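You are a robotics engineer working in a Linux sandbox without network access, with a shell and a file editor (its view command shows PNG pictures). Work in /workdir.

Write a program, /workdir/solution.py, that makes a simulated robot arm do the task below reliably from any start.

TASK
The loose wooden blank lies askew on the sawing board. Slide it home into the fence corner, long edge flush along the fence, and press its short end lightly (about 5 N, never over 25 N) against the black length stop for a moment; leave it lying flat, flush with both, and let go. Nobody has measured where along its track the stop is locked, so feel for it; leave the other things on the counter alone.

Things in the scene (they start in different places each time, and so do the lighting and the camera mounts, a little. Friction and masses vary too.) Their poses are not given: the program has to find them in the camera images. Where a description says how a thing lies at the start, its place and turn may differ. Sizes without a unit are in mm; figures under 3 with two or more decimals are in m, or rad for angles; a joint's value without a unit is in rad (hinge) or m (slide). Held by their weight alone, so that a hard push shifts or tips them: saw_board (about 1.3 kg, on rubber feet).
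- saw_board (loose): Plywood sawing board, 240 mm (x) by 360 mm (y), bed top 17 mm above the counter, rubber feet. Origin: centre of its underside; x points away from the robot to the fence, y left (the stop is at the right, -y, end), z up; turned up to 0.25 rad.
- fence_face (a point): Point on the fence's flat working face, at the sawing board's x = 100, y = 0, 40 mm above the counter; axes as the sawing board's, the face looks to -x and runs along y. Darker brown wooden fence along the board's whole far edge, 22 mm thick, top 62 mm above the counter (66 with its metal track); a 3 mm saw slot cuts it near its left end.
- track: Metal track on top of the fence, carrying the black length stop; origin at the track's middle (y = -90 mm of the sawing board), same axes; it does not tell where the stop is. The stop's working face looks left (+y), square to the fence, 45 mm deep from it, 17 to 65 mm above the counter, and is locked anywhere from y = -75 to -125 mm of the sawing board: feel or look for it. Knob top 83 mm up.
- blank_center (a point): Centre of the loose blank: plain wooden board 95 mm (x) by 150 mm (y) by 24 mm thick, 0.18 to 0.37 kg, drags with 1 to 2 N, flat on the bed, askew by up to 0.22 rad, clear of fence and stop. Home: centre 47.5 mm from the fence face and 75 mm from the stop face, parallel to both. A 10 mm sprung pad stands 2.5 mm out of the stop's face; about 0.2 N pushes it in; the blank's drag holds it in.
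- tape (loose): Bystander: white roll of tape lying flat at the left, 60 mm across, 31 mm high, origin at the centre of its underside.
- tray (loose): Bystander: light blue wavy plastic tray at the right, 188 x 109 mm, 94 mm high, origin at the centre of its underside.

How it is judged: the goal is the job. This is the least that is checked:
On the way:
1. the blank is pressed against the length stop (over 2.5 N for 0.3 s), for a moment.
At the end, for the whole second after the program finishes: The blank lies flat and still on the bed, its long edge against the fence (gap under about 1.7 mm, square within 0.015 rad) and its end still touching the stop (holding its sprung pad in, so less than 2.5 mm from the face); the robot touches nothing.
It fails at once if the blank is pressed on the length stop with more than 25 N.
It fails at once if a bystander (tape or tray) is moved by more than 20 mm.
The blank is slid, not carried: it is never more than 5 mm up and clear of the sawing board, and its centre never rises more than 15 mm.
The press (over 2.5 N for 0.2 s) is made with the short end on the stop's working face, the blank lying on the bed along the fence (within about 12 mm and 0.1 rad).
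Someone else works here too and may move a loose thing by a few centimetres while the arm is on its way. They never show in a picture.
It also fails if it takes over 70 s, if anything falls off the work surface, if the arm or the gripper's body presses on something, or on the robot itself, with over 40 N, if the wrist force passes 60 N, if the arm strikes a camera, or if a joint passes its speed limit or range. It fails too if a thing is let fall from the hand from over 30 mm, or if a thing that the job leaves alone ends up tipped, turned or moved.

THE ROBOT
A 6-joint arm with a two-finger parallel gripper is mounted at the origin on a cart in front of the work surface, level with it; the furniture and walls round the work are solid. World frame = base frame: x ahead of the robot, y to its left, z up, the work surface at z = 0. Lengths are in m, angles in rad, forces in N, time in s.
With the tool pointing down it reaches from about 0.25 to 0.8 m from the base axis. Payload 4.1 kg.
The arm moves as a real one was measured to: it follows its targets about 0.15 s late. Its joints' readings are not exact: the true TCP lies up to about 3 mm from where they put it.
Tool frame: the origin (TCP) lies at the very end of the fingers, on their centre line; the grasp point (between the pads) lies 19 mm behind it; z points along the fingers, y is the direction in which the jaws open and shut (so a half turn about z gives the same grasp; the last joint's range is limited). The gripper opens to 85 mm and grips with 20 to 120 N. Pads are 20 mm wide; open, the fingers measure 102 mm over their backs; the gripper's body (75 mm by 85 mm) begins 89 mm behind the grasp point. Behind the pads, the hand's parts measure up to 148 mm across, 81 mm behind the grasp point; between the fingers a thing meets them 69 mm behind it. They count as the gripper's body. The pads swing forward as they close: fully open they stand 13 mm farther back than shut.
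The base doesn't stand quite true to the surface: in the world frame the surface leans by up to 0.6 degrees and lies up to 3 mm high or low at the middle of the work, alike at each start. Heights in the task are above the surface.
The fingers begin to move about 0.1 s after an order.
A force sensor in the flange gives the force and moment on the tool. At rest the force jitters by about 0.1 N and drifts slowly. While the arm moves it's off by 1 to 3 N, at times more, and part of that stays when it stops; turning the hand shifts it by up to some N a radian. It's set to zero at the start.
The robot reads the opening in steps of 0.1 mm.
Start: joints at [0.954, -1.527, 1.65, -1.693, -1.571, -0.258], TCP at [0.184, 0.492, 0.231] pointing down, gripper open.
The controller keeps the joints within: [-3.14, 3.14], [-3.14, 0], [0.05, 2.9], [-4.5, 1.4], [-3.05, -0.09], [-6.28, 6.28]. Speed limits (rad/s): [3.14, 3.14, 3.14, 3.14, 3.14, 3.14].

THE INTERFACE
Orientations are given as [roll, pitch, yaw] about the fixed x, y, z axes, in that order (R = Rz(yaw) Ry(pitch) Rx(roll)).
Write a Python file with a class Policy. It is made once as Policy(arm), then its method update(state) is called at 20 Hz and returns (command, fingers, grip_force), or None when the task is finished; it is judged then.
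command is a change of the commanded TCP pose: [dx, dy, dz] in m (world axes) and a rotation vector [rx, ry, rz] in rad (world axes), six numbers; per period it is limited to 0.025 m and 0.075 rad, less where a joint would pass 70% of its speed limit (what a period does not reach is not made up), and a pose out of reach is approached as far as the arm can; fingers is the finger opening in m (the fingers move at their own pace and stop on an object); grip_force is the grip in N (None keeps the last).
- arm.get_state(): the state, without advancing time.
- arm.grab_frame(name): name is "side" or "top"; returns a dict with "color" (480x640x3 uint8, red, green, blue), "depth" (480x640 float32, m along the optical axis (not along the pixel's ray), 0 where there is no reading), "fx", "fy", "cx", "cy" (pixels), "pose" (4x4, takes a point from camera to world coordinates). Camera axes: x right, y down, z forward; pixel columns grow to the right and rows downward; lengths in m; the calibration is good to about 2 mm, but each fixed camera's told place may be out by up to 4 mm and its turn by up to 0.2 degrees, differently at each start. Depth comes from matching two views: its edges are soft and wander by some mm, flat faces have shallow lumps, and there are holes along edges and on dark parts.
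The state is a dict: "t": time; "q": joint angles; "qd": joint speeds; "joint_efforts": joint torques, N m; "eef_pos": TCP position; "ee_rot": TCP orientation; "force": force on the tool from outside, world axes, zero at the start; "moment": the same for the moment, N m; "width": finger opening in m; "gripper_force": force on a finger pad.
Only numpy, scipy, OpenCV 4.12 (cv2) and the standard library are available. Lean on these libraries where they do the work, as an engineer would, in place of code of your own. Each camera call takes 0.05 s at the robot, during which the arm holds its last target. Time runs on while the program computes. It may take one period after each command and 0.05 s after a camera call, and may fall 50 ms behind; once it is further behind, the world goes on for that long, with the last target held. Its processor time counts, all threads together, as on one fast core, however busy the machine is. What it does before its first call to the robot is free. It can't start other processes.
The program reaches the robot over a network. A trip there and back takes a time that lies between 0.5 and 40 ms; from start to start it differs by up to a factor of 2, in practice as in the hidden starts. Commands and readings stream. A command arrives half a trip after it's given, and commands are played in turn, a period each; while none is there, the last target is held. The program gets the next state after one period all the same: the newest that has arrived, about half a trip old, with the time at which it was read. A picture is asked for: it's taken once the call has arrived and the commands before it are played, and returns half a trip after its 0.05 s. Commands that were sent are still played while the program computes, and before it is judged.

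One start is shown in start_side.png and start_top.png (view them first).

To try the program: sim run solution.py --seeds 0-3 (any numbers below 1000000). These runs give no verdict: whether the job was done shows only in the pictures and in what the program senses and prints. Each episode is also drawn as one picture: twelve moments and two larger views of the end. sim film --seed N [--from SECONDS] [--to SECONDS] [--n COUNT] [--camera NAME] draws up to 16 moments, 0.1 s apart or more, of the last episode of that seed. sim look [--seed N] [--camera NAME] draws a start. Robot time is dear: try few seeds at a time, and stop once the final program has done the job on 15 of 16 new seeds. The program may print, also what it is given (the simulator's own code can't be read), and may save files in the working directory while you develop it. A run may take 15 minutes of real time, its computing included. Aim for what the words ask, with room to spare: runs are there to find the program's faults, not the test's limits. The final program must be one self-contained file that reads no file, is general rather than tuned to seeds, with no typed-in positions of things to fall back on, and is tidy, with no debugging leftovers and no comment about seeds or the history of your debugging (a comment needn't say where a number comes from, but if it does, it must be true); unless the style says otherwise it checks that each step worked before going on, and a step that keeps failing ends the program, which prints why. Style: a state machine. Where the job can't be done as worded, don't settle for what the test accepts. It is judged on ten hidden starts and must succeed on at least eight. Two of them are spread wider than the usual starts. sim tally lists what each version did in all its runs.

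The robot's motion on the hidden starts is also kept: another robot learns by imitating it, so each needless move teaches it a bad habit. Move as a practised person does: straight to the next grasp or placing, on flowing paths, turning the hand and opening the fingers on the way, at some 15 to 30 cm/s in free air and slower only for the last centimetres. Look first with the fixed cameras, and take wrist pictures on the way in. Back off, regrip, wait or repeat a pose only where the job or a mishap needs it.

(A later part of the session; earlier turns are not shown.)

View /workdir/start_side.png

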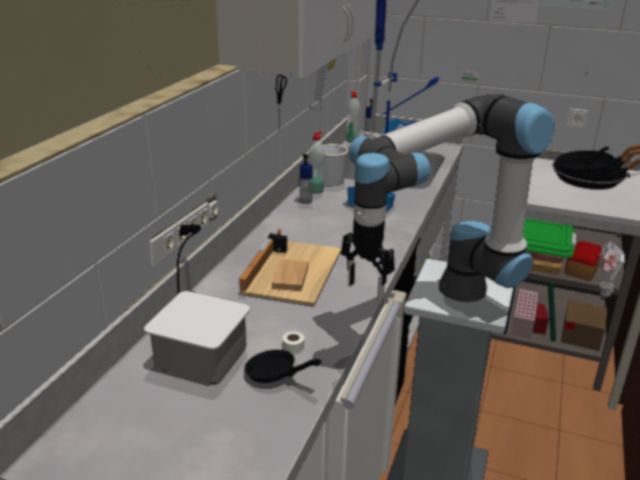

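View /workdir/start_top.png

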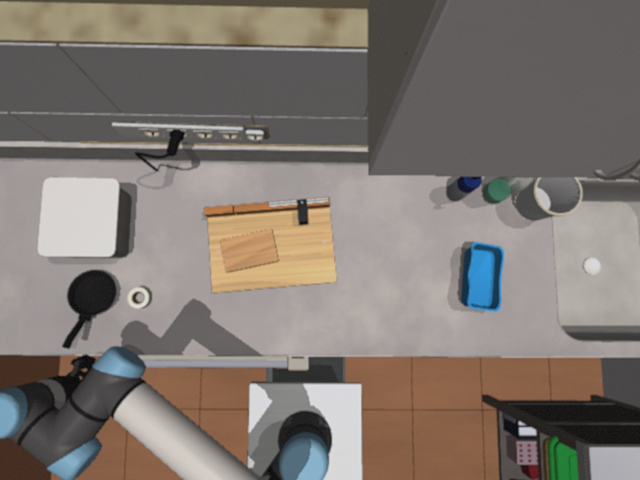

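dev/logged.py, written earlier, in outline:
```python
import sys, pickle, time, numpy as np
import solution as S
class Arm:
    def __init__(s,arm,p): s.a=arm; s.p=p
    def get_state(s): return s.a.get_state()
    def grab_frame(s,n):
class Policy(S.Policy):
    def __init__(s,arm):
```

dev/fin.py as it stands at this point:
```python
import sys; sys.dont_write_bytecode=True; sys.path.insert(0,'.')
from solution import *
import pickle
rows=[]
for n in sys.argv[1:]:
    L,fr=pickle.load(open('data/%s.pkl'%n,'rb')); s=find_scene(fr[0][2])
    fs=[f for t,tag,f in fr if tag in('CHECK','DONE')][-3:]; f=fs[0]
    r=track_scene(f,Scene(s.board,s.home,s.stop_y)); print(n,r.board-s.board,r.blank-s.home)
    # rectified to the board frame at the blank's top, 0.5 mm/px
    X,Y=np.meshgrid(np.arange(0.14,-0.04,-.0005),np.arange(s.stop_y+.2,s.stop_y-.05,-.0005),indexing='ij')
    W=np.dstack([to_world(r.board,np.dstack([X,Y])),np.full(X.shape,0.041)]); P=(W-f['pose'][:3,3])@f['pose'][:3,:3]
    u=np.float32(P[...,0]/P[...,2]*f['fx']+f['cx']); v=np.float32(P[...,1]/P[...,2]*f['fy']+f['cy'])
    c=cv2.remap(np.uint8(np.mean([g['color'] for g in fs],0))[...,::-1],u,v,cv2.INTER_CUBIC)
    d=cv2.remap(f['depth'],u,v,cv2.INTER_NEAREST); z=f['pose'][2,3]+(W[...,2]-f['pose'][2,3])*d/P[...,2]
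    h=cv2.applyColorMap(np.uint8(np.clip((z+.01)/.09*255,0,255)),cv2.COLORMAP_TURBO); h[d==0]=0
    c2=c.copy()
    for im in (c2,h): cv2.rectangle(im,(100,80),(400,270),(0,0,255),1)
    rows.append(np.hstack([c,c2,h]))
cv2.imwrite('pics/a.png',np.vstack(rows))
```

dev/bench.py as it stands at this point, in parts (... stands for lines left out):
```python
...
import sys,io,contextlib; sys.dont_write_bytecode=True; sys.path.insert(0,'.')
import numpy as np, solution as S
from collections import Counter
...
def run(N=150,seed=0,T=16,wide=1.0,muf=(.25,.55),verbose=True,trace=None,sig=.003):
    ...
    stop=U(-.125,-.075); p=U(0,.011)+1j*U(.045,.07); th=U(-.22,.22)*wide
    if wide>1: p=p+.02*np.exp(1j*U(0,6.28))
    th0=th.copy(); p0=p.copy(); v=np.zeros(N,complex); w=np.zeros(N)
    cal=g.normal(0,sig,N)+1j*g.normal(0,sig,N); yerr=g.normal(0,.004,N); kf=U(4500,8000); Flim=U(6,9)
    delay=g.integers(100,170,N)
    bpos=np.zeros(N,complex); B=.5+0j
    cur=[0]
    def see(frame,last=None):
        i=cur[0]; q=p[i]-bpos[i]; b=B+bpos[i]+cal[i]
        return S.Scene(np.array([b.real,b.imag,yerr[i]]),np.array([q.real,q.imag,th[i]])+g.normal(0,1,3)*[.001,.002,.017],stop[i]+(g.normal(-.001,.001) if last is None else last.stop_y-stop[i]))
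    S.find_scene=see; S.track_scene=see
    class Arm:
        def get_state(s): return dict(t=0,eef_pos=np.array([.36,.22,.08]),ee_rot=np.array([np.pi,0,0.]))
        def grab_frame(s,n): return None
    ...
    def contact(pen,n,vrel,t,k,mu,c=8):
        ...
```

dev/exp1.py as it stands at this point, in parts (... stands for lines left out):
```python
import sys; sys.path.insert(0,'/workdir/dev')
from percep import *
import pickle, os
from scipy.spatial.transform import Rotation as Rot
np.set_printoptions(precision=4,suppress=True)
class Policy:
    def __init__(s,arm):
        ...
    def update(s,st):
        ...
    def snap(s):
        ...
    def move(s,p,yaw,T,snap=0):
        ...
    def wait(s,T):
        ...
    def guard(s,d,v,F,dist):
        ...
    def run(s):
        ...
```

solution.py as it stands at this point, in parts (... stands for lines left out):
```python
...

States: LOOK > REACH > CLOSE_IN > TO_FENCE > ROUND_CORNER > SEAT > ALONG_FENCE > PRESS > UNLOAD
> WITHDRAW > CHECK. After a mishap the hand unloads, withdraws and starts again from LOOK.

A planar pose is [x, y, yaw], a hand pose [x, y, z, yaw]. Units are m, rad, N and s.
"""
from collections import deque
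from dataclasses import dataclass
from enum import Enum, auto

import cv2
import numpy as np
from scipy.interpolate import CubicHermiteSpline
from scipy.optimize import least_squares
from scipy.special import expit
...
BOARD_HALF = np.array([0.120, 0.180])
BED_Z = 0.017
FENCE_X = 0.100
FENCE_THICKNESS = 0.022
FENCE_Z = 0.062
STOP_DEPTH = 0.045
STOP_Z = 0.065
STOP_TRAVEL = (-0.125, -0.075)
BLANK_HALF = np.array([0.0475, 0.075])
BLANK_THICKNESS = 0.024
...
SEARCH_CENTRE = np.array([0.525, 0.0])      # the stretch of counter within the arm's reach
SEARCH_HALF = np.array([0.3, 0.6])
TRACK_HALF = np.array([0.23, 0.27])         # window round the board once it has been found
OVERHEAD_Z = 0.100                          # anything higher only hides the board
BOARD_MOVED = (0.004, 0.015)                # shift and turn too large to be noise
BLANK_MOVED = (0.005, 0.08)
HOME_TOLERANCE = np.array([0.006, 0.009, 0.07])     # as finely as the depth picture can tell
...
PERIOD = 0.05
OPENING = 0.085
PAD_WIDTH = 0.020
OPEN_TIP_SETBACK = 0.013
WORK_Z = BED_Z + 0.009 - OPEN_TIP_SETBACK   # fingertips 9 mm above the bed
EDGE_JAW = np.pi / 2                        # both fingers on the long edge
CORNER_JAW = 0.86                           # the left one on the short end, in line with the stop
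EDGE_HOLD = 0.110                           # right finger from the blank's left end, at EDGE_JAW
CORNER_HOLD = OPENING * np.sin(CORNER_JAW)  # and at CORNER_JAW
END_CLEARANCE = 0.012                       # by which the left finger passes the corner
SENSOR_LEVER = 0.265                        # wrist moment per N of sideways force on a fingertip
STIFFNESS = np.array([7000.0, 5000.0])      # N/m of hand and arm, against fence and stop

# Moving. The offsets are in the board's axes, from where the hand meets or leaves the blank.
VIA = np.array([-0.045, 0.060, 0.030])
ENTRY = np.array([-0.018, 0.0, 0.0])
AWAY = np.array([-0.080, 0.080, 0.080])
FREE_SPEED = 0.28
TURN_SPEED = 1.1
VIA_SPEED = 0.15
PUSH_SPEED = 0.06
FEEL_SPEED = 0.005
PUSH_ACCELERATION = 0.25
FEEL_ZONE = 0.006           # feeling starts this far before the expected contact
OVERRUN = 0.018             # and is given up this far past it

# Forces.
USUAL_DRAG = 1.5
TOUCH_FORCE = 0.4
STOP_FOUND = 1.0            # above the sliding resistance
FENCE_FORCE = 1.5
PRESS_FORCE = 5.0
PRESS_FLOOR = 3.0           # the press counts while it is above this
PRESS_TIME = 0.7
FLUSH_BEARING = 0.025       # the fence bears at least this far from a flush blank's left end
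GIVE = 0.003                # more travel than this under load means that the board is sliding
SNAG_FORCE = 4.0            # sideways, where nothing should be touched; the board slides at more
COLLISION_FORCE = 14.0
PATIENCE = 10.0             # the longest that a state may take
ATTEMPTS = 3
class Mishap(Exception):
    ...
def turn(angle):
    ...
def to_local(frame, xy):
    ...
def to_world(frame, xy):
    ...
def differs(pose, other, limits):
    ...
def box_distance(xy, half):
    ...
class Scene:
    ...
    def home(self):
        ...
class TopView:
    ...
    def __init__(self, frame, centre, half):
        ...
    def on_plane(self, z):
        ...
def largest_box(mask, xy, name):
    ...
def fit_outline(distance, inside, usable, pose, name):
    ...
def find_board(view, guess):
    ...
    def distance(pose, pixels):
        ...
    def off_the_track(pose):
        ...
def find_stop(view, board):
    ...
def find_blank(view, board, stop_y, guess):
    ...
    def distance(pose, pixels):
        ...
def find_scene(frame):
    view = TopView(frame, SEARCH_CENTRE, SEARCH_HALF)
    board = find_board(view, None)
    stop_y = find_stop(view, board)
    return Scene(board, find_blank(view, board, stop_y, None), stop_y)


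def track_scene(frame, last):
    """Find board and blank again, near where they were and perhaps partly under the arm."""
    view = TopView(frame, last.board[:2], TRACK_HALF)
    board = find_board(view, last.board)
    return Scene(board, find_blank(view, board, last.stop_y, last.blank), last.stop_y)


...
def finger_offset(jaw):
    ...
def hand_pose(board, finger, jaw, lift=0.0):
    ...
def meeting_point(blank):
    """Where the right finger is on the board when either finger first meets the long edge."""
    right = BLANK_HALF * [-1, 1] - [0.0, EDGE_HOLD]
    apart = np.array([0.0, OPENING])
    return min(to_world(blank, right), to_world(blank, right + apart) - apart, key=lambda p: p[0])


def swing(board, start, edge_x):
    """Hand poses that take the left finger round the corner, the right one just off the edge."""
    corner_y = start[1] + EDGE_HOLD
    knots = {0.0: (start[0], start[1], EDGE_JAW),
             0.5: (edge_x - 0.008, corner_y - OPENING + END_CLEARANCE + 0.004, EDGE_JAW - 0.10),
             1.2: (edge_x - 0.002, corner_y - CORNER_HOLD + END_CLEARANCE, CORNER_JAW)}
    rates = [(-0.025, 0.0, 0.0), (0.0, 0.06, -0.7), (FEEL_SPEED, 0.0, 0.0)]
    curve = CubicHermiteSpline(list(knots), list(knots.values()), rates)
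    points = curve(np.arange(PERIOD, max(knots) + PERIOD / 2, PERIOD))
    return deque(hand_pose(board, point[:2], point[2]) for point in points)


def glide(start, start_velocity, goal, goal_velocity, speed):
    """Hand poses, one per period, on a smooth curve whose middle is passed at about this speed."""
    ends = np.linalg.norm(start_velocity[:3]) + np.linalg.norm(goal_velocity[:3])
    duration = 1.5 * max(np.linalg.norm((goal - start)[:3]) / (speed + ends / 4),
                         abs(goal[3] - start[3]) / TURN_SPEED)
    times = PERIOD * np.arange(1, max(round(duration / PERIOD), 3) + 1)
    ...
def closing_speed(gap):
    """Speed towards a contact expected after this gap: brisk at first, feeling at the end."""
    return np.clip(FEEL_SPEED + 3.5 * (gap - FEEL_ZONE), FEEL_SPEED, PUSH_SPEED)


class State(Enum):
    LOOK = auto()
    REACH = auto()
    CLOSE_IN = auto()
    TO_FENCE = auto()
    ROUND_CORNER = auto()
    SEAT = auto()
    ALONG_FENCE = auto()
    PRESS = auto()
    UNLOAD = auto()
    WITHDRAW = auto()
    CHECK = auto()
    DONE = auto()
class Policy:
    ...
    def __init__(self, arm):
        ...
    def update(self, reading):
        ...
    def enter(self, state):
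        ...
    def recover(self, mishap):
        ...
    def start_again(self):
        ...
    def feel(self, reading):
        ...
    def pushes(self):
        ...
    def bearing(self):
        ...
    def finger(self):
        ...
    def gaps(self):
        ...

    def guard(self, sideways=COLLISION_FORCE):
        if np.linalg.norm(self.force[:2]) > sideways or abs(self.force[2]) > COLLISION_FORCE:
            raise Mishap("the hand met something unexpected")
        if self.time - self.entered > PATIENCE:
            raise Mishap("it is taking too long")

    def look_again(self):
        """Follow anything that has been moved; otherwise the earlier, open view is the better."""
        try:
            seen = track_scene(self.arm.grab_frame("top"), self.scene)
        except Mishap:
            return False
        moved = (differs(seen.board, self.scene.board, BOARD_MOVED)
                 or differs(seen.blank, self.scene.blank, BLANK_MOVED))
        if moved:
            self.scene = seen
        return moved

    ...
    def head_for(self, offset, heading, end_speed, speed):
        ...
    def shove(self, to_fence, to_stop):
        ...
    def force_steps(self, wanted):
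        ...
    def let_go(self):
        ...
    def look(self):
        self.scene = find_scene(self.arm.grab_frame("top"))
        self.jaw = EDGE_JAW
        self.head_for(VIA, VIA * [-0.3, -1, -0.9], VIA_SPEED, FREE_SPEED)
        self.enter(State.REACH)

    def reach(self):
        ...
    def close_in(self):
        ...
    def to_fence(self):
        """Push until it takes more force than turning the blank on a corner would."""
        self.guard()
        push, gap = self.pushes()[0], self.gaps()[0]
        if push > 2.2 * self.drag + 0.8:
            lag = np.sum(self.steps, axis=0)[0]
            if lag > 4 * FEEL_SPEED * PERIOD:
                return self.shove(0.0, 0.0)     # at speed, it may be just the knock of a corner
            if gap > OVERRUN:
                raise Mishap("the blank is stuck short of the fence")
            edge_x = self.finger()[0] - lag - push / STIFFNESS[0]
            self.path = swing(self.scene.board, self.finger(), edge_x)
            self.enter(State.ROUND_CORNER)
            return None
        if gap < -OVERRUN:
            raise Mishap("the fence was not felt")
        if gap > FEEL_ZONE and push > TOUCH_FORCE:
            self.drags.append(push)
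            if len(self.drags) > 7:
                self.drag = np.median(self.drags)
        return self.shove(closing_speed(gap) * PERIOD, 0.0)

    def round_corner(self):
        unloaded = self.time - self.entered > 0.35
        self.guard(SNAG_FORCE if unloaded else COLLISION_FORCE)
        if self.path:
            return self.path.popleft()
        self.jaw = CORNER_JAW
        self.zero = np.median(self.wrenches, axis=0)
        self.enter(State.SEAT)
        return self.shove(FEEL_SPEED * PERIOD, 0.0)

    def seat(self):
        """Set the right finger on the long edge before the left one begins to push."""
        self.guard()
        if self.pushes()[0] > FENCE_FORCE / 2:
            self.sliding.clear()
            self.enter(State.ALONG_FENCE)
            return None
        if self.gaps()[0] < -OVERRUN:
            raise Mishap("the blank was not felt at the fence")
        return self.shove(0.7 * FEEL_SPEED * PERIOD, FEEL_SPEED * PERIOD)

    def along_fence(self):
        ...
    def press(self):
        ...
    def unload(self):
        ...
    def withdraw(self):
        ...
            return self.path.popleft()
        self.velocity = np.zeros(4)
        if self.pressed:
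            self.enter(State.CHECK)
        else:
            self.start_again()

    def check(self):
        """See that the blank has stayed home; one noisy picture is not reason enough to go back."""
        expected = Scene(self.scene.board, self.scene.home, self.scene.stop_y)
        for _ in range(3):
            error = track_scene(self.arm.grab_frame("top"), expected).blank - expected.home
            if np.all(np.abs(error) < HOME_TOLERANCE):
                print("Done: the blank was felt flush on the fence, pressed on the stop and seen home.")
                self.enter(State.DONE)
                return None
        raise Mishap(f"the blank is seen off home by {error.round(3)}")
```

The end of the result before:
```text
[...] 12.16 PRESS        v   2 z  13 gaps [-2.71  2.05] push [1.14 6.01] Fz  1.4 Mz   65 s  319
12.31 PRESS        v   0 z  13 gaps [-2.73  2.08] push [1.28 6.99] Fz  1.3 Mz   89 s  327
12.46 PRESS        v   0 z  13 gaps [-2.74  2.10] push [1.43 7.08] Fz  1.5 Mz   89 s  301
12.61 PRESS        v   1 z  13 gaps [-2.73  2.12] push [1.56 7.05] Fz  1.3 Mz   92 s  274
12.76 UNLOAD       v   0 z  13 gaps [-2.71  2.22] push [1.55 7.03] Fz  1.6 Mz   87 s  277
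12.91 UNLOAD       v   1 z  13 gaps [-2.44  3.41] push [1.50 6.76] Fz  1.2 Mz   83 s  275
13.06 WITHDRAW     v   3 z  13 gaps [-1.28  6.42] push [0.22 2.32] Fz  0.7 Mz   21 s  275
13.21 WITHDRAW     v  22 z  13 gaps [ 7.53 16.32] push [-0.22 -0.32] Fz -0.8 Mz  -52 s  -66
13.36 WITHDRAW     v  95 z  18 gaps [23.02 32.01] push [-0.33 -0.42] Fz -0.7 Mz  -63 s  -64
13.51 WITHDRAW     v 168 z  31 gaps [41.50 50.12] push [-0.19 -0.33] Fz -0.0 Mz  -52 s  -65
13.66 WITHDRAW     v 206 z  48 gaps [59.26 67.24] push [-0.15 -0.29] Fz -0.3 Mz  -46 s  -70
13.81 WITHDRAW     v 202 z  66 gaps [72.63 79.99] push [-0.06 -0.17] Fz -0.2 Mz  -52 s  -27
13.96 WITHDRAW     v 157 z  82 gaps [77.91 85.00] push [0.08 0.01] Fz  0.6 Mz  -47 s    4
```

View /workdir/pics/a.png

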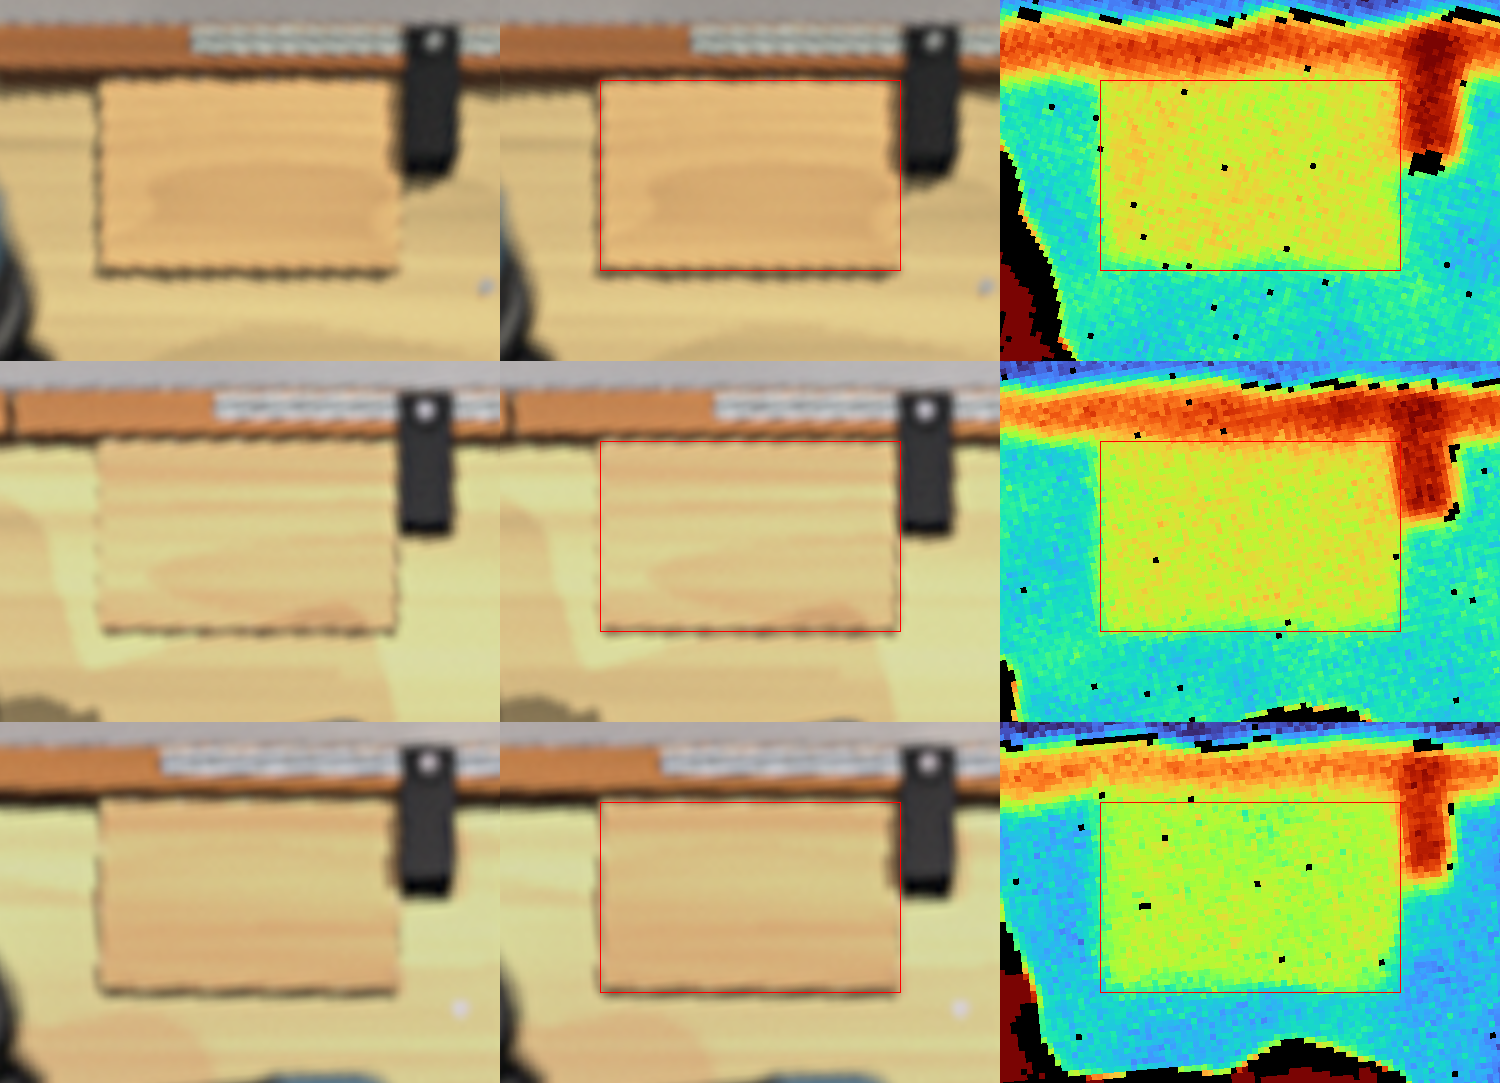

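```bash
cd /workdir; python3 - <<'E'
src=open('solution.py').read()
def rep(a,b):
    global src
    assert src.count(a)==1,(a,src.count(a)); src=src.replace(a,b)
def between(a,b,new):
    global src
    i=src.index(a); j=src.index(b,i); src=src[:i]+new+src[j:]
between("def swing","def glide",'''def swing(board, start, edge_x):
    """Hand poses that ease off the long edge and take the left finger round the corner."""
    clear_y = start[1] + EDGE_HOLD + END_CLEARANCE
    times, knots, rates = zip(      # of the right finger's x and y, and the jaw angle
        (0.0, (start[0], start[1], EDGE_JAW), (-0.03, 0.0, 0.0)),
        (0.1, (edge_x - 0.002, start[1], EDGE_JAW), (-0.025, 0.0, 0.0)),
        (0.6, (edge_x - 0.008, clear_y - OPENING + 0.004, EDGE_JAW - 0.1), (0.0, 0.06, -0.7)),
        (1.3, (edge_x - 0.001, clear_y - CORNER_HOLD, CORNER_JAW), (FEEL_SPEED, 0.0, 0.0)))
    points = CubicHermiteSpline(times, knots, rates)(np.arange(PERIOD, times[-1] + 1e-6, PERIOD))
    return deque(hand_pose(board, point[:2], point[2]) for point in points)


''')
rep("    return np.clip(FEEL_SPEED + 3.5 * (gap - FEEL_ZONE), FEEL_SPEED, PUSH_SPEED)","    braking = max(gap - FEEL_ZONE, 0.0)\n    return min(PUSH_SPEED, FEEL_SPEED + np.sqrt(PUSH_ACCELERATION * braking), FEEL_SPEED + 7 * braking)")
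rep("PUSH_SPEED = 0.06","PUSH_SPEED = 0.07")
rep("""            edge_x = self.finger()[0] - lag - push / STIFFNESS[0]
            self.path = swing(self.scene.board, self.finger(), edge_x)
""","""            self.path = swing(self.scene.board, self.finger(), self.finger()[0] - lag)
""")
rep("self.shove(0.7 * FEEL_SPEED * PERIOD, FEEL_SPEED * PERIOD)","self.shove(0.8 * FEEL_SPEED * PERIOD, FEEL_SPEED * PERIOD)")
open('solution.py','w').write(src)
E
cat > dev/moved.py <<'E'
import sys; sys.dont_write_bytecode=True; sys.path.insert(0,'.')
from solution import *
import pickle
np.set_printoptions(precision=1,suppress=True)
for n in sys.argv[1:]:
    L,fr=pickle.load(open('data/%s.pkl'%n,'rb')); s=find_scene(fr[0][2]); print(n)
    def tray(f):
        c=f['color'][150:350,380:620].astype(int); m=(c[...,2]-c[...,0]>70); v,u=np.nonzero(m[40:]); return np.array([u.mean(),v.mean()])*2.9
    for t,tag,f in fr[1:-2]:
        try:
            r=track_scene(f,Scene(s.board,s.home,s.stop_y) if tag=='CHECK' else s); print('  %.2f %-9s'%(t,tag),'board',(r.board-s.board)*1e3,'blank',(r.blank-(s.home if tag=='CHECK' else s.blank))*1e3,'tray',tray(f)-tray(fr[0][2]))
        except Mishap as e: print('  %.2f'%t,tag,e)
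E
sim run dev/logged.py --seeds 6-11 | tee /tmp/o.txt | grep -v drawn; python3 dev/moved.py $(grep -o 'r_[0-9]*_-\?[0-9]*' /tmp/o.txt);  python3 dev/fin.py $(grep -o 'r_[0-9]*_-\?[0-9]*' /tmp/o.txt) >/dev/null
```

View /workdir/pics/a.png

```text
seed 6: ran (12.47 s, 0.06 s of it while the program computed)
  peaks (forces smoothed over 0.04 s; joint_speed as a share of its limit): {'wrist_N': 9.43, 'joint_speed': 0.36}
  printed:
    Done: the blank was felt flush on the fence, pressed on the stop and seen home.
    r_576_96 board [ 0.576  0.096 -0.061] blank [0.004 0.065 0.113] stop -0.078
    fence at -1.1, held at -1.0, stop at 3.6 mm | drag 0.92/1.31 bearing 108 | peak fence 8.1 seat 2.1 | hold fence 1.6 stop 5.0 peak 5.1 | travel 0.06 mm
    CLOSE_IN 2.2 TO_FENCE 2.9 ROUND_CORNER 5.5 SEAT 6.8 ALONG_FENCE 7.2 PRESS 8.9 UNLOAD 9.7 WITHDRAW 10.0 DONE 10.9
seed 7: ran (12.88 s, 0.13 s of it while the program computed)
  peaks (forces smoothed over 0.04 s; joint_speed as a share of its limit): {'wrist_N': 8.6, 'joint_speed': 0.36}
  printed:
    Done: the blank was felt flush on the fence, pressed on the stop and seen home.
    r_513_42 board [ 0.513  0.042 -0.134] blank [0.011 0.042 0.132] stop -0.113
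    fence at 0.0, held at 0.3, stop at 1.7 mm | drag 1.25/1.86 bearing 68 | peak fence 7.0 seat 2.8 | hold fence 1.6 stop 5.2 peak 5.3 | travel -0.13 mm
    CLOSE_IN 2.3 TO_FENCE 3.1 ROUND_CORNER 5.4 SEAT 6.7 ALONG_FENCE 7.2 PRESS 9.4 UNLOAD 10.1 WITHDRAW 10.4 DONE 11.4
seed 8: ran (13.57 s, 0.05 s of it while the program computed)
  peaks (forces smoothed over 0.04 s; joint_speed as a share of its limit): {'wrist_N': 11.04, 'joint_speed': 0.37}
  printed:
    Done: the blank was felt flush on the fence, pressed on the stop and seen home.
    r_515_21 board [0.515 0.021 0.144] blank [ 0.001  0.057 -0.201] stop -0.083
    fence at -2.7, held at -2.7, stop at 1.6 mm | drag 0.97/1.60 bearing 82 | peak fence 9.0 seat 1.6 | hold fence 1.5 stop 5.3 peak 5.4 | travel -0.11 mm
    CLOSE_IN 2.2 TO_FENCE 3.0 ROUND_CORNER 6.0 SEAT 7.3 ALONG_FENCE 7.7 PRESS 10.0 UNLOAD 10.8 WITHDRAW 11.1 DONE 12.0
seed 9: ran (12.34 s, 0.07 s of it while the program computed)
  peaks (forces smoothed over 0.04 s; joint_speed as a share of its limit): {'wrist_N': 7.64, 'joint_speed': 0.37}
  printed:
    Done: the blank was felt flush on the fence, pressed on the stop and seen home.
    r_541_94 board [0.541 0.094 0.137] blank [ 0.013  0.071 -0.218] stop -0.091
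    fence at 3.7, held at 3.1, stop at 1.0 mm | drag 0.90/1.59 bearing 66 | peak fence 6.4 seat 1.6 | hold fence 1.5 stop 5.2 peak 5.4 | travel -0.13 mm
    CLOSE_IN 2.0 TO_FENCE 2.8 ROUND_CORNER 4.3 SEAT 5.6 ALONG_FENCE 6.1 PRESS 8.9 UNLOAD 9.6 WITHDRAW 9.9 DONE 10.8
seed 10: ran (14.25 s, 0.65 s of it while the program computed)
  peaks (forces smoothed over 0.04 s; joint_speed as a share of its limit): {'wrist_N': 7.47, 'joint_speed': 0.36}
  printed:
    Done: the blank was felt flush on the fence, pressed on the stop and seen home.
    r_527_99 board [ 0.527  0.099 -0.175] blank [-0.006  0.065  0.017] stop -0.100
    fence at -0.9, held at -1.2, stop at -0.6 mm | drag 0.87/1.46 bearing 79 | peak fence 6.2 seat 2.2 | hold fence 1.3 stop 4.2 peak 4.7 | travel 0.38 mm
    CLOSE_IN 2.6 TO_FENCE 3.3 ROUND_CORNER 6.0 SEAT 7.3 ALONG_FENCE 7.8 PRESS 10.8 UNLOAD 11.5 WITHDRAW 11.8 DONE 12.7
seed 11: ran (14.37 s)
  peaks (forces smoothed over 0.04 s; joint_speed as a share of its limit): {'wrist_N': 9.92, 'joint_speed': 0.36}
  printed:
    Done: the blank was felt flush on the fence, pressed on the stop and seen home.
    r_549_23 board [ 0.549  0.023 -0.236] blank [0.012 0.043 0.138] stop -0.117
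    fence at -7.3, held at -7.4, stop at 2.0 mm | drag 0.91/1.83 bearing 112 | peak fence 8.2 seat 1.7 | hold fence 1.5 stop 5.1 peak 5.3 | travel -0.08 mm
    CLOSE_IN 2.4 TO_FENCE 3.1 ROUND_CORNER 6.8 SEAT 8.2 ALONG_FENCE 8.6 PRESS 10.8 UNLOAD 11.6 WITHDRAW 11.9 DONE 12.8
6 run
r_576_96
  2.17 REACH     board [0.  0.1 0.2] blank [  0.4  -0.4 -34.4] tray [ 0.3 -0.1]
  2.88 CLOSE_IN  board [-0.1  0.2 -0.5] blank [  0.   0. -10.] tray [0.2 0. ]
  10.95 CHECK     board [0.1 0.4 0.4] blank [  0.1   0.7 -14.4] tray [0.2 0. ]
r_513_42
  2.34 REACH     board [-0.4  0.1  0.6] blank [ -0.2  -0.8 -21.4] tray [0.2 0. ]
  3.06 CLOSE_IN  board [-0.8  0.1 -2.6] blank [ 1.5  1.1 10.9] tray [0.2 0.1]
  11.38 CHECK     board [-0.8  0.4 -1. ] blank [ 1.9  3.4 -0.2] tray [0.2 0.1]
r_515_21
  2.22 REACH     board [-0.1  0.1  0.7] blank [-0.8  0.3 -9.5] tray [ 0.4 -0.3]
  2.95 CLOSE_IN  board [-0.2  0.   1.7] blank [ 0.3 -1.2  0.4] tray [ 0.4 -0.4]
  12.03 CHECK     board [-0.5  0.4  1.2] blank [ 3.3  2.9 27.7] tray [ 0.4 -0.4]
r_541_94
  2.03 REACH     board [-0.1  0.1 -0.1] blank [-0.6  0.   0.5] tray [0.5 0.3]
  2.76 CLOSE_IN  board [-0.1  0.2 -0.4] blank [ -2.3   0.6 -34.2] tray [0.4 0.4]
  10.82 CHECK     board [-0.1  0.4  0.5] blank [  2.8   1.5 -44.2] tray [0.5 0.5]
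r_527_99
  2.62 REACH     board [-0.2  0.1  1.6] blank [ 0.7 -1.2 -6.6] tray [0.  0.1]
  3.34 CLOSE_IN  board [-0.4  0.1 -0.2] blank [  2.2   0.5 -60.6] tray [0.1 0.2]
  12.72 CHECK     board [-0.3 -0.3  0.4] blank [1.6 4.3 6.4] tray [0.1 0.1]
r_549_23
  2.36 REACH     board [-0.1  0.1  0.1] blank [ 0.7 -0.5 16.9] tray [-0.4 -0.1]
  3.08 CLOSE_IN  board [-0.3  0.  -1.7] blank [ 0.3 -0.6  3.1] tray [-0.3 -0. ]
  12.85 CHECK     board [-0.1  0.3 -0.4] blank [-0.9 -1.  20. ] tray [-0.3 -0.1]
```

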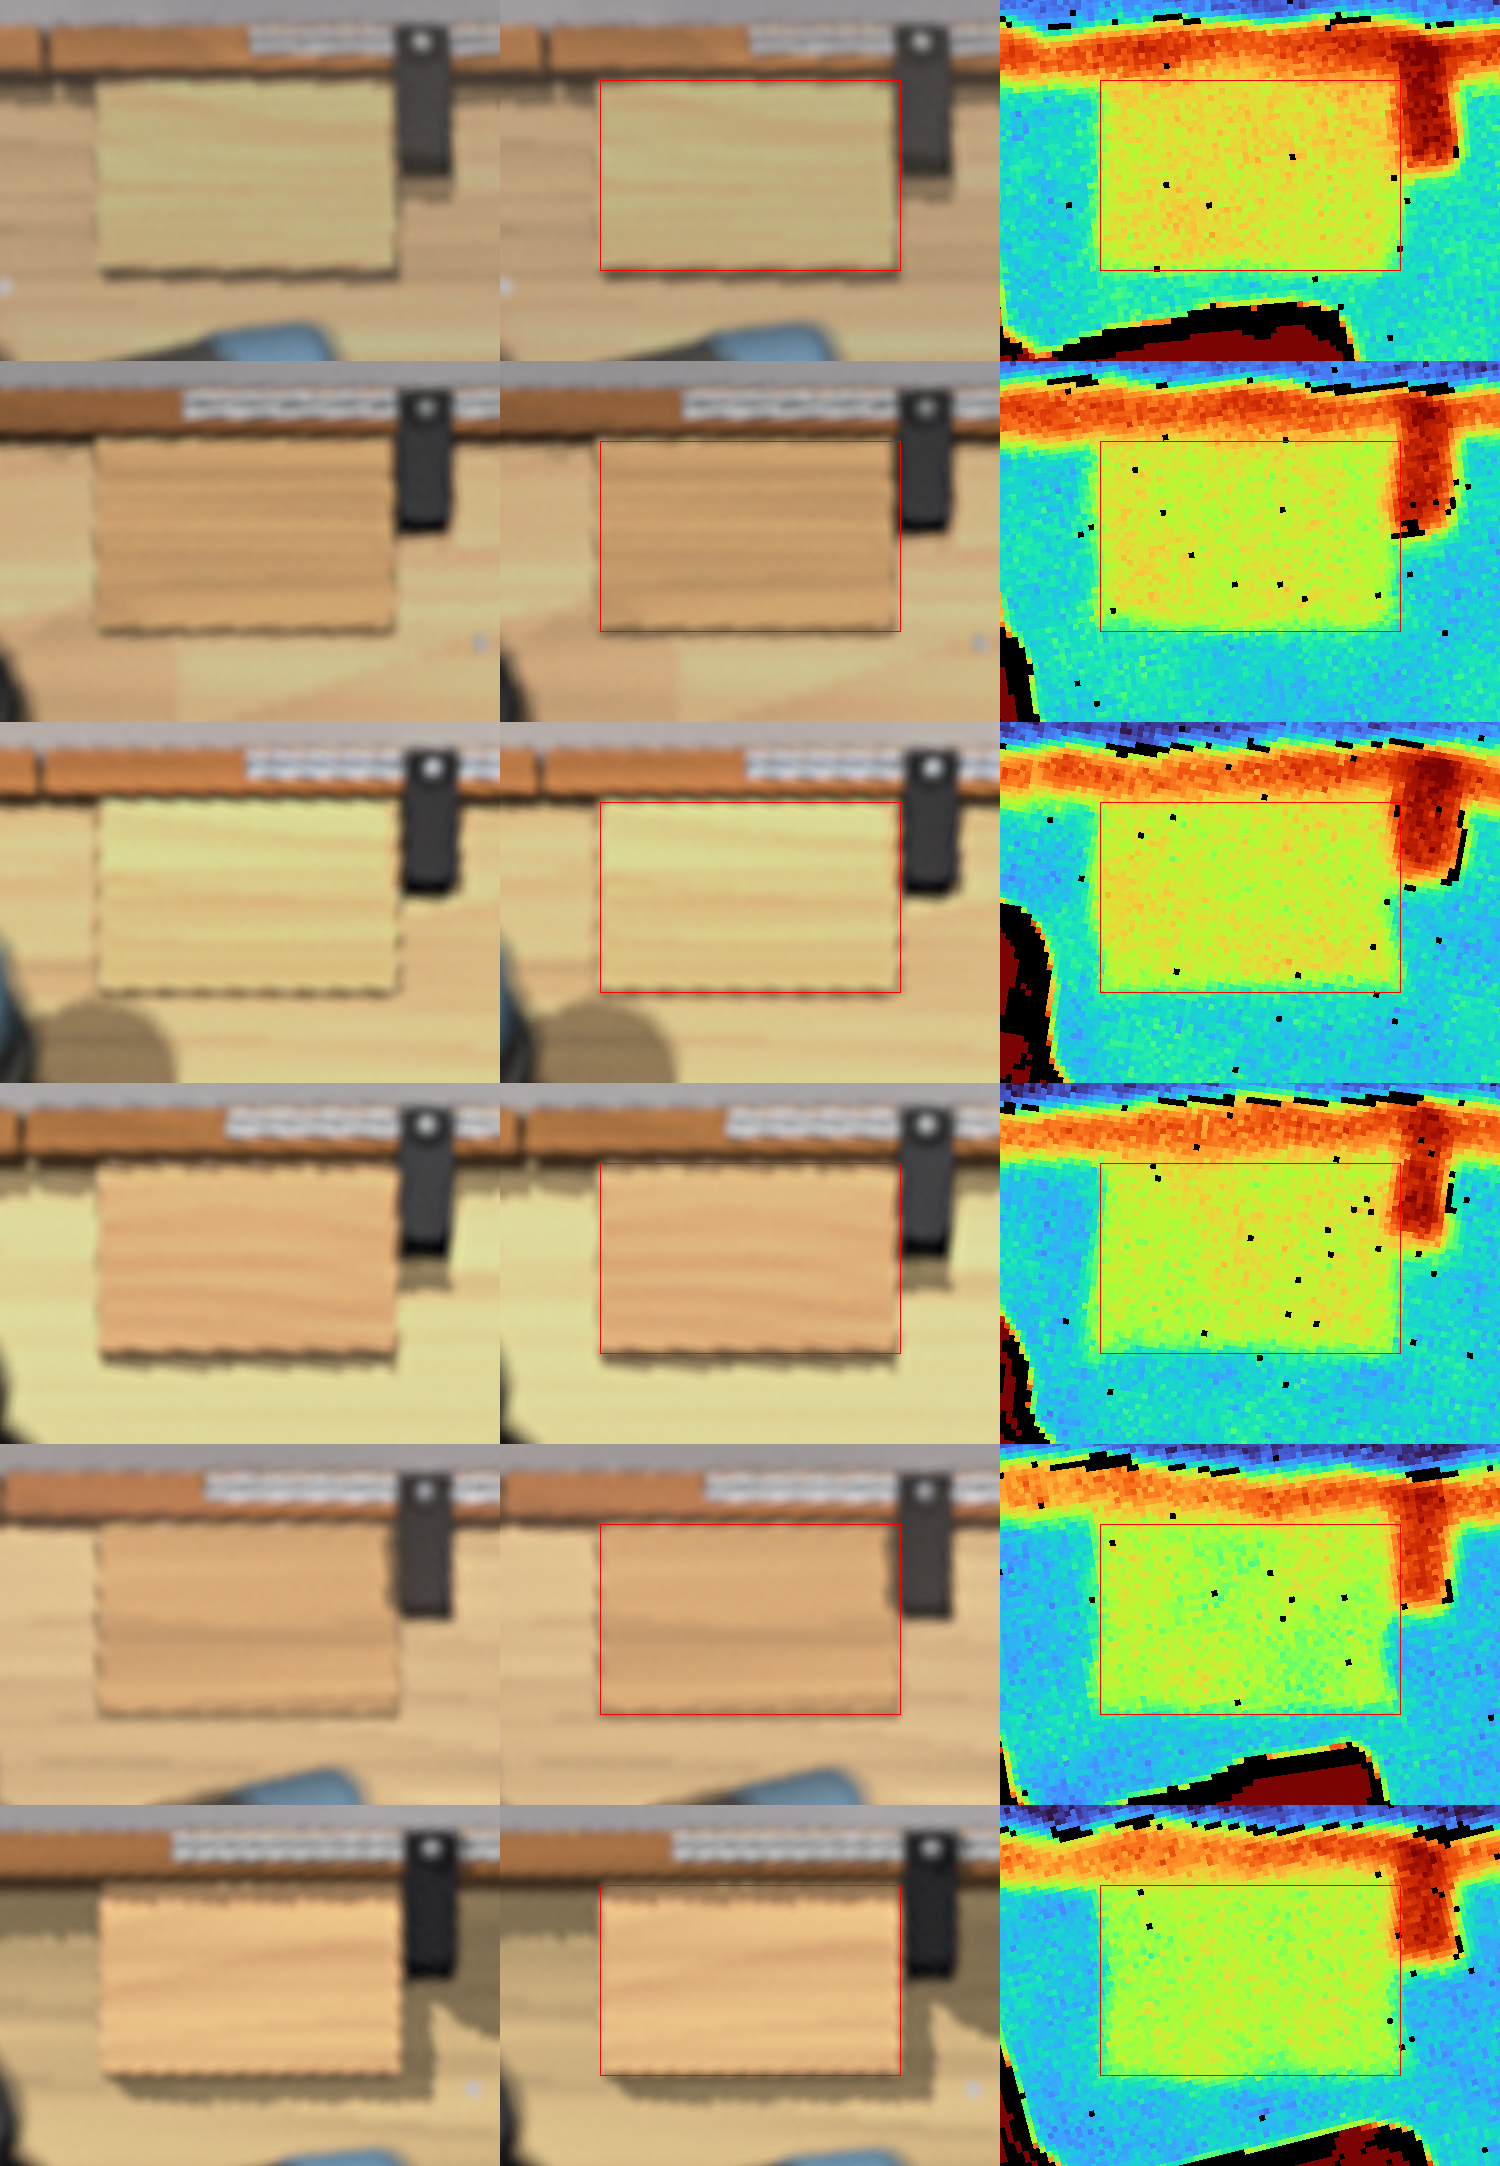

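```bash
cd /workdir; python3 - <<'E'
src=open('solution.py').read()
def rep(a,b):
    global src
    assert src.count(a)==1,(a,src.count(a)); src=src.replace(a,b)
def between(a,b,new):
    global src
    i=src.index(a); j=src.index(b,i) if b else len(src); src=src[:i]+new+src[j:]
rep("self.shove(0.8 * FEEL_SPEED * PERIOD, FEEL_SPEED * PERIOD)","self.shove(FEEL_SPEED * PERIOD, 0.0)")
rep("VIA = np.array([-0.045, 0.060, 0.030])\n","VIA = np.array([-0.050, 0.060, 0.022])\nVIA_HEADING = np.array([0.3, -1.0, -0.45])\n")
rep("VIA * [-0.3, -1, -0.9]","VIA_HEADING")
rep("VIA_SPEED = 0.15","VIA_SPEED = 0.14")
between("def track_scene","# ------",'''def track_scene(frame, board, blank, stop_y):
    """Find board and blank again, perhaps partly under the arm, near where they are expected."""
    view = TopView(frame, board[:2], TRACK_HALF)
    board = find_board(view, board)
    return Scene(board, find_blank(view, board, stop_y, blank), stop_y)


''')
between("    def look_again","        moved = (",'''    def picture(self, blank):
        """The scene as it is now, given where the blank is expected, if anywhere."""
        return track_scene(self.arm.grab_frame("top"), self.scene.board, blank, self.scene.stop_y)

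    def look_again(self):
        """Follow anything that has been moved; otherwise the earlier, open view is the better."""
        try:
            seen = self.picture(self.scene.blank)
        except Mishap:
            return False
''')
rep("""        self.scene = find_scene(self.arm.grab_frame("top"))
""","""        self.scene = self.picture(None) if self.scene else find_scene(self.arm.grab_frame("top"))
""")
between("    def check(self)",None,'''    def check(self):
        """See that the blank has stayed home; one poor picture is not reason enough to go back."""
        for _ in range(3):
            with suppress(Mishap):
                error = self.picture(self.scene.home).blank - self.scene.home
                if np.all(np.abs(error) < HOME_TOLERANCE):
                    print("Done: the blank was felt on the fence, pressed on the stop and seen home.")
                    self.enter(State.DONE)
                    return None
        raise Mishap("the blank is not seen home")
''')
rep("from dataclasses","from contextlib import suppress\nfrom dataclasses")
open('solution.py','w').write(src)
b=open('dev/bench.py').read()
b=b.replace("def see(frame,last=None):","def see(frame,board=None,blank=None,last=None):").replace("last.stop_y-stop[i]","last-stop[i]")
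open('dev/bench.py','w').write(b)
E
sed -i 's/track_scene(f,Scene(s.board,s.home,s.stop_y))/track_scene(f,s.board,s.home,s.stop_y)/' dev/fin.py
sed -i "s/track_scene(f,Scene(s.board,s.home,s.stop_y) if tag=='CHECK' else s)/track_scene(f,s.board,s.home if tag=='CHECK' else s.blank,s.stop_y)/" dev/moved.py
cat > dev/margins.py <<'E'
import pickle,sys,numpy as np
for n in sys.argv[1:]:
    L,_=pickle.load(open('data/%s.pkl'%n,'rb')); rc=[l for l in L if l['tag']=='ROUND_CORNER']; fr=[l for l in L if l['tag'] in('REACH','CLOSE_IN')]
    print(n,'free lat %.1f z %.1f | swing lat %.1f (from .25s %.1f) | max z %.1f'%(max(np.hypot(*l['load'][:2]) for l in fr),max(abs(l['load'][2]) for l in fr),max(np.hypot(*l['load'][:2]) for l in rc[7:]),max(np.hypot(*l['load'][:2]) for l in rc[5:]),max(abs(l['load'][2]) for l in L)))
E
python3 dev/margins.py $(grep -o 'r_[0-9]*_-\?[0-9]*' /tmp/o.txt)
for m in A B C; do cat > dev/stale$m.py <<E
import sys; sys.dont_write_bytecode=True; sys.path.insert(0,'/workdir/dev')
import logged, numpy as np
S=logged.S; MODE='$m'; real=S.find_scene
def stale(f):
    s=real(f)
    if MODE=='A': return S.Scene(s.board,s.blank+[0.028,-0.025,0.1],s.stop_y)
    if MODE=='B': return S.Scene(s.board+[-0.02,0.035,0.08],s.blank,s.stop_y)
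    return S.Scene(s.board,s.blank+[0,-0.028,0],s.stop_y)
S.find_scene=stale
class Policy(logged.Policy):
    def look_again(s):
        if MODE=='B' and s.state.name=='REACH' or MODE=='C' and s.failures==0: return False
        return super().look_again()
E
done
(OMP_NUM_THREADS=1 python3 dev/bench.py "run(300,T=30,seed=2,wide=1.3)" > /tmp/b.txt &)
(sim run dev/staleA.py --seeds 12; sim run dev/staleB.py --seeds 13; sim run dev/staleC.py --seeds 14) | tee /tmp/o2.txt;  python3 dev/moved.py $(grep -o 'r_[0-9]*_-\?[0-9]*' /tmp/o2.txt);  python3 dev/fin.py $(grep -o 'r_[0-9]*_-\?[0-9]*' /tmp/o2.txt); cat /tmp/b.txt
```

View /workdir/pics/a.png

```text
r_576_96 free lat 1.2 z 1.6 | swing lat 0.2 (from .25s 0.2) | max z 6.5
r_513_42 free lat 0.8 z 2.0 | swing lat 0.2 (from .25s 0.2) | max z 6.2
r_515_21 free lat 0.7 z 1.3 | swing lat 0.3 (from .25s 0.3) | max z 7.9
r_541_94 free lat 0.7 z 1.4 | swing lat 0.3 (from .25s 0.3) | max z 5.2
r_527_99 free lat 0.8 z 1.8 | swing lat 0.4 (from .25s 0.4) | max z 5.0
r_549_23 free lat 0.7 z 1.3 | swing lat 0.3 (from .25s 0.3) | max z 6.2
seed 12: ran (13.1 s)
  peaks (forces smoothed over 0.04 s; joint_speed as a share of its limit): {'wrist_N': 6.94, 'joint_speed': 0.35}
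  printed:
    scene changed t=1.91 CLOSE_IN [-0.0007  0.0001  0.0016] [-0.0272  0.0246 -0.0943]
    Done: the blank was felt on the fence, pressed on the stop and seen home.
    r_498_203 board [ 0.498  0.203 -0.161] blank [0.024 0.037 0.274] stop -0.110
    fence at -1.1, held at -1.2, stop at 0.2 mm | drag 1.08/1.59 bearing 72 | peak fence 6.1 seat 2.9 | hold fence 1.4 stop 4.4 peak 4.8 | travel 0.34 mm
    CLOSE_IN 1.9 TO_FENCE 2.3 ROUND_CORNER 5.1 SEAT 6.4 ALONG_FENCE 6.8 PRESS 9.6 UNLOAD 10.3 WITHDRAW 10.6 DONE 11.6
seed 12 drawn, picture: /workdir/pics/film_20_12.png
1 run
seed 13: ran (13.2 s)
  peaks (forces smoothed over 0.04 s; joint_speed as a share of its limit): {'wrist_N': 7.9, 'joint_speed': 0.35}
  printed:
    scene changed t=2.42 CLOSE_IN [ 0.0198 -0.035  -0.0796] [-0.0021  0.0009  0.0106]
    Done: the blank was felt on the fence, pressed on the stop and seen home.
    r_511_218 board [ 0.511  0.218 -0.04 ] blank [0.013 0.062 0.193] stop -0.123
    fence at 0.9, held at 0.6, stop at 1.5 mm | drag 0.72/1.29 bearing 143 | peak fence 6.5 seat 3.5 | hold fence 1.6 stop 5.1 peak 5.3 | travel -0.02 mm
    CLOSE_IN 1.8 TO_FENCE 3.0 ROUND_CORNER 5.2 SEAT 6.5 ALONG_FENCE 7.0 PRESS 9.7 UNLOAD 10.4 WITHDRAW 10.7 DONE 11.7
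seed 13 drawn, picture: /workdir/pics/film_21_13.png
1 run
seed 14: ran (20.48 s)
  peaks (forces smoothed over 0.04 s; joint_speed as a share of its limit): {'wrist_N': 9.48, 'joint_speed': 0.36}
  printed:
    ROUND_CORNER: the hand met something unexpected (failure 1 of 3)
    scene changed t=7.82 REACH [ 0.0068  0.0039 -0.0326] [ 0.0445  0.0324 -0.05  ]
    Done: the blank was felt on the fence, pressed on the stop and seen home.
    r_576_136 board [0.576 0.136 0.184] blank [ 0.004  0.037 -0.014] stop -0.094
    fence at -4.4, held at -3.9, stop at -3.9 mm | drag 1.38/1.83 bearing 81 | peak fence 8.0 seat 3.7 | hold fence 1.5 stop 5.2 peak 5.3 | travel -0.06 mm
    CLOSE_IN 2.1 TO_FENCE 2.8 ROUND_CORNER 5.8 UNLOAD 6.6 WITHDRAW 6.9 REACH 7.8 CLOSE_IN 8.2 TO_FENCE 9.0 ROUND_CORNER 11.6 SEAT 12.9 ALONG_FENCE 13.3 PRESS 17.0 UNLOAD 17.7 WITHDRAW 18.0 DONE 18.9
seed 14 drawn, picture: /workdir/pics/film_22_14.png
1 run
r_498_203
  1.91 REACH     board [-0.7  0.1  1.6] blank [ 0.9 -0.4  5.2] tray [ 0.2 -0.1]
  2.33 CLOSE_IN  board [-1.   0.2 -0.4] blank [ 1.2  0.5 18.9] tray [ 0.1 -0.2]
  11.59 CHECK     board [-0.7 -0.2  0.7] blank [  1.1   2.  -20.2] tray [ 0.3 -0.2]
r_511_218
  2.42 CLOSE_IN  board [-0.2  0.   0.3] blank [-2.1  0.9 10.7] tray [0.2 0. ]
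  3.04 CLOSE_IN  board [-0.3  0.1 -0.4] blank [-1.   1.3  1.8] tray [0.1 0.1]
  11.67 CHECK     board [-0.2  0.1  0.5] blank [ -0.3   2.5 -17. ] tray [0.1 0.2]
r_576_136
  7.82 LOOK      board [  6.8   3.9 -32.6] blank [ 44.5   4.4 -49.8] tray [ 0.1 -0. ]
  8.24 REACH     board [  6.8   4.  -32.9] blank [ 45.    4.8 -22.1] tray [0.1 0.1]
  8.97 CLOSE_IN  board [  6.6   4.4 -32.6] blank [ 43.6   5.8 -17.9] tray [0.2 0.1]
  18.94 CHECK     board [  6.6   4.5 -31.4] blank [ 1.2  3.1 -3.1] tray [0.1 0.1]
r_498_203 [-0.00072572 -0.00022868  0.00065315] [ 0.00109214  0.00195486 -0.02016799]
r_511_218 [-0.00015781  0.00014705  0.00046768] [-0.00034808  0.00252686 -0.01703674]
r_576_136 [ 0.00661081  0.00449466 -0.03144387] [ 0.00121912  0.00308927 -0.00307395]
ok 299/300, with retries 1, time med 10.2 max 23.1, board slip p90 0.83 max 59.86 mm, stop peak 4.7..7.4
bearing [0.036 0.059 0.076 0.115 0.15  0.163 0.17 ]
38 ok th0 -0.21 room 85 muf 0.28 mup 0.81 drag 1.1 lim 7.1 cal -2,-11 | gx 0.5 gy -0.0 th 0.000 press 0.95 slip 2.3 t 9.9 []
69 ok th0 -0.12 room 99 muf 0.33 mup 0.84 drag 1.2 lim 6.3 cal 8,-1 | gx 0.1 gy -0.0 th -0.000 press 0.90 slip 2.4 t 8.8 []
216 BAD th0 -0.28 room 60 muf 0.42 mup 0.77 drag 1.8 lim 6.6 cal 2,3 | gx 0.0 gy 63.6 th -0.000 press 0.00 slip 59.9 t 23.1 ['TO_FENCE: the fence was not felt (failure 1 o', 'TO_FENCE: the fence was not felt (failure 2 o', 'TO_FENCE: the fence was not felt (failure 3 o', 'Giving up: the blank is not known to be home.']
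```

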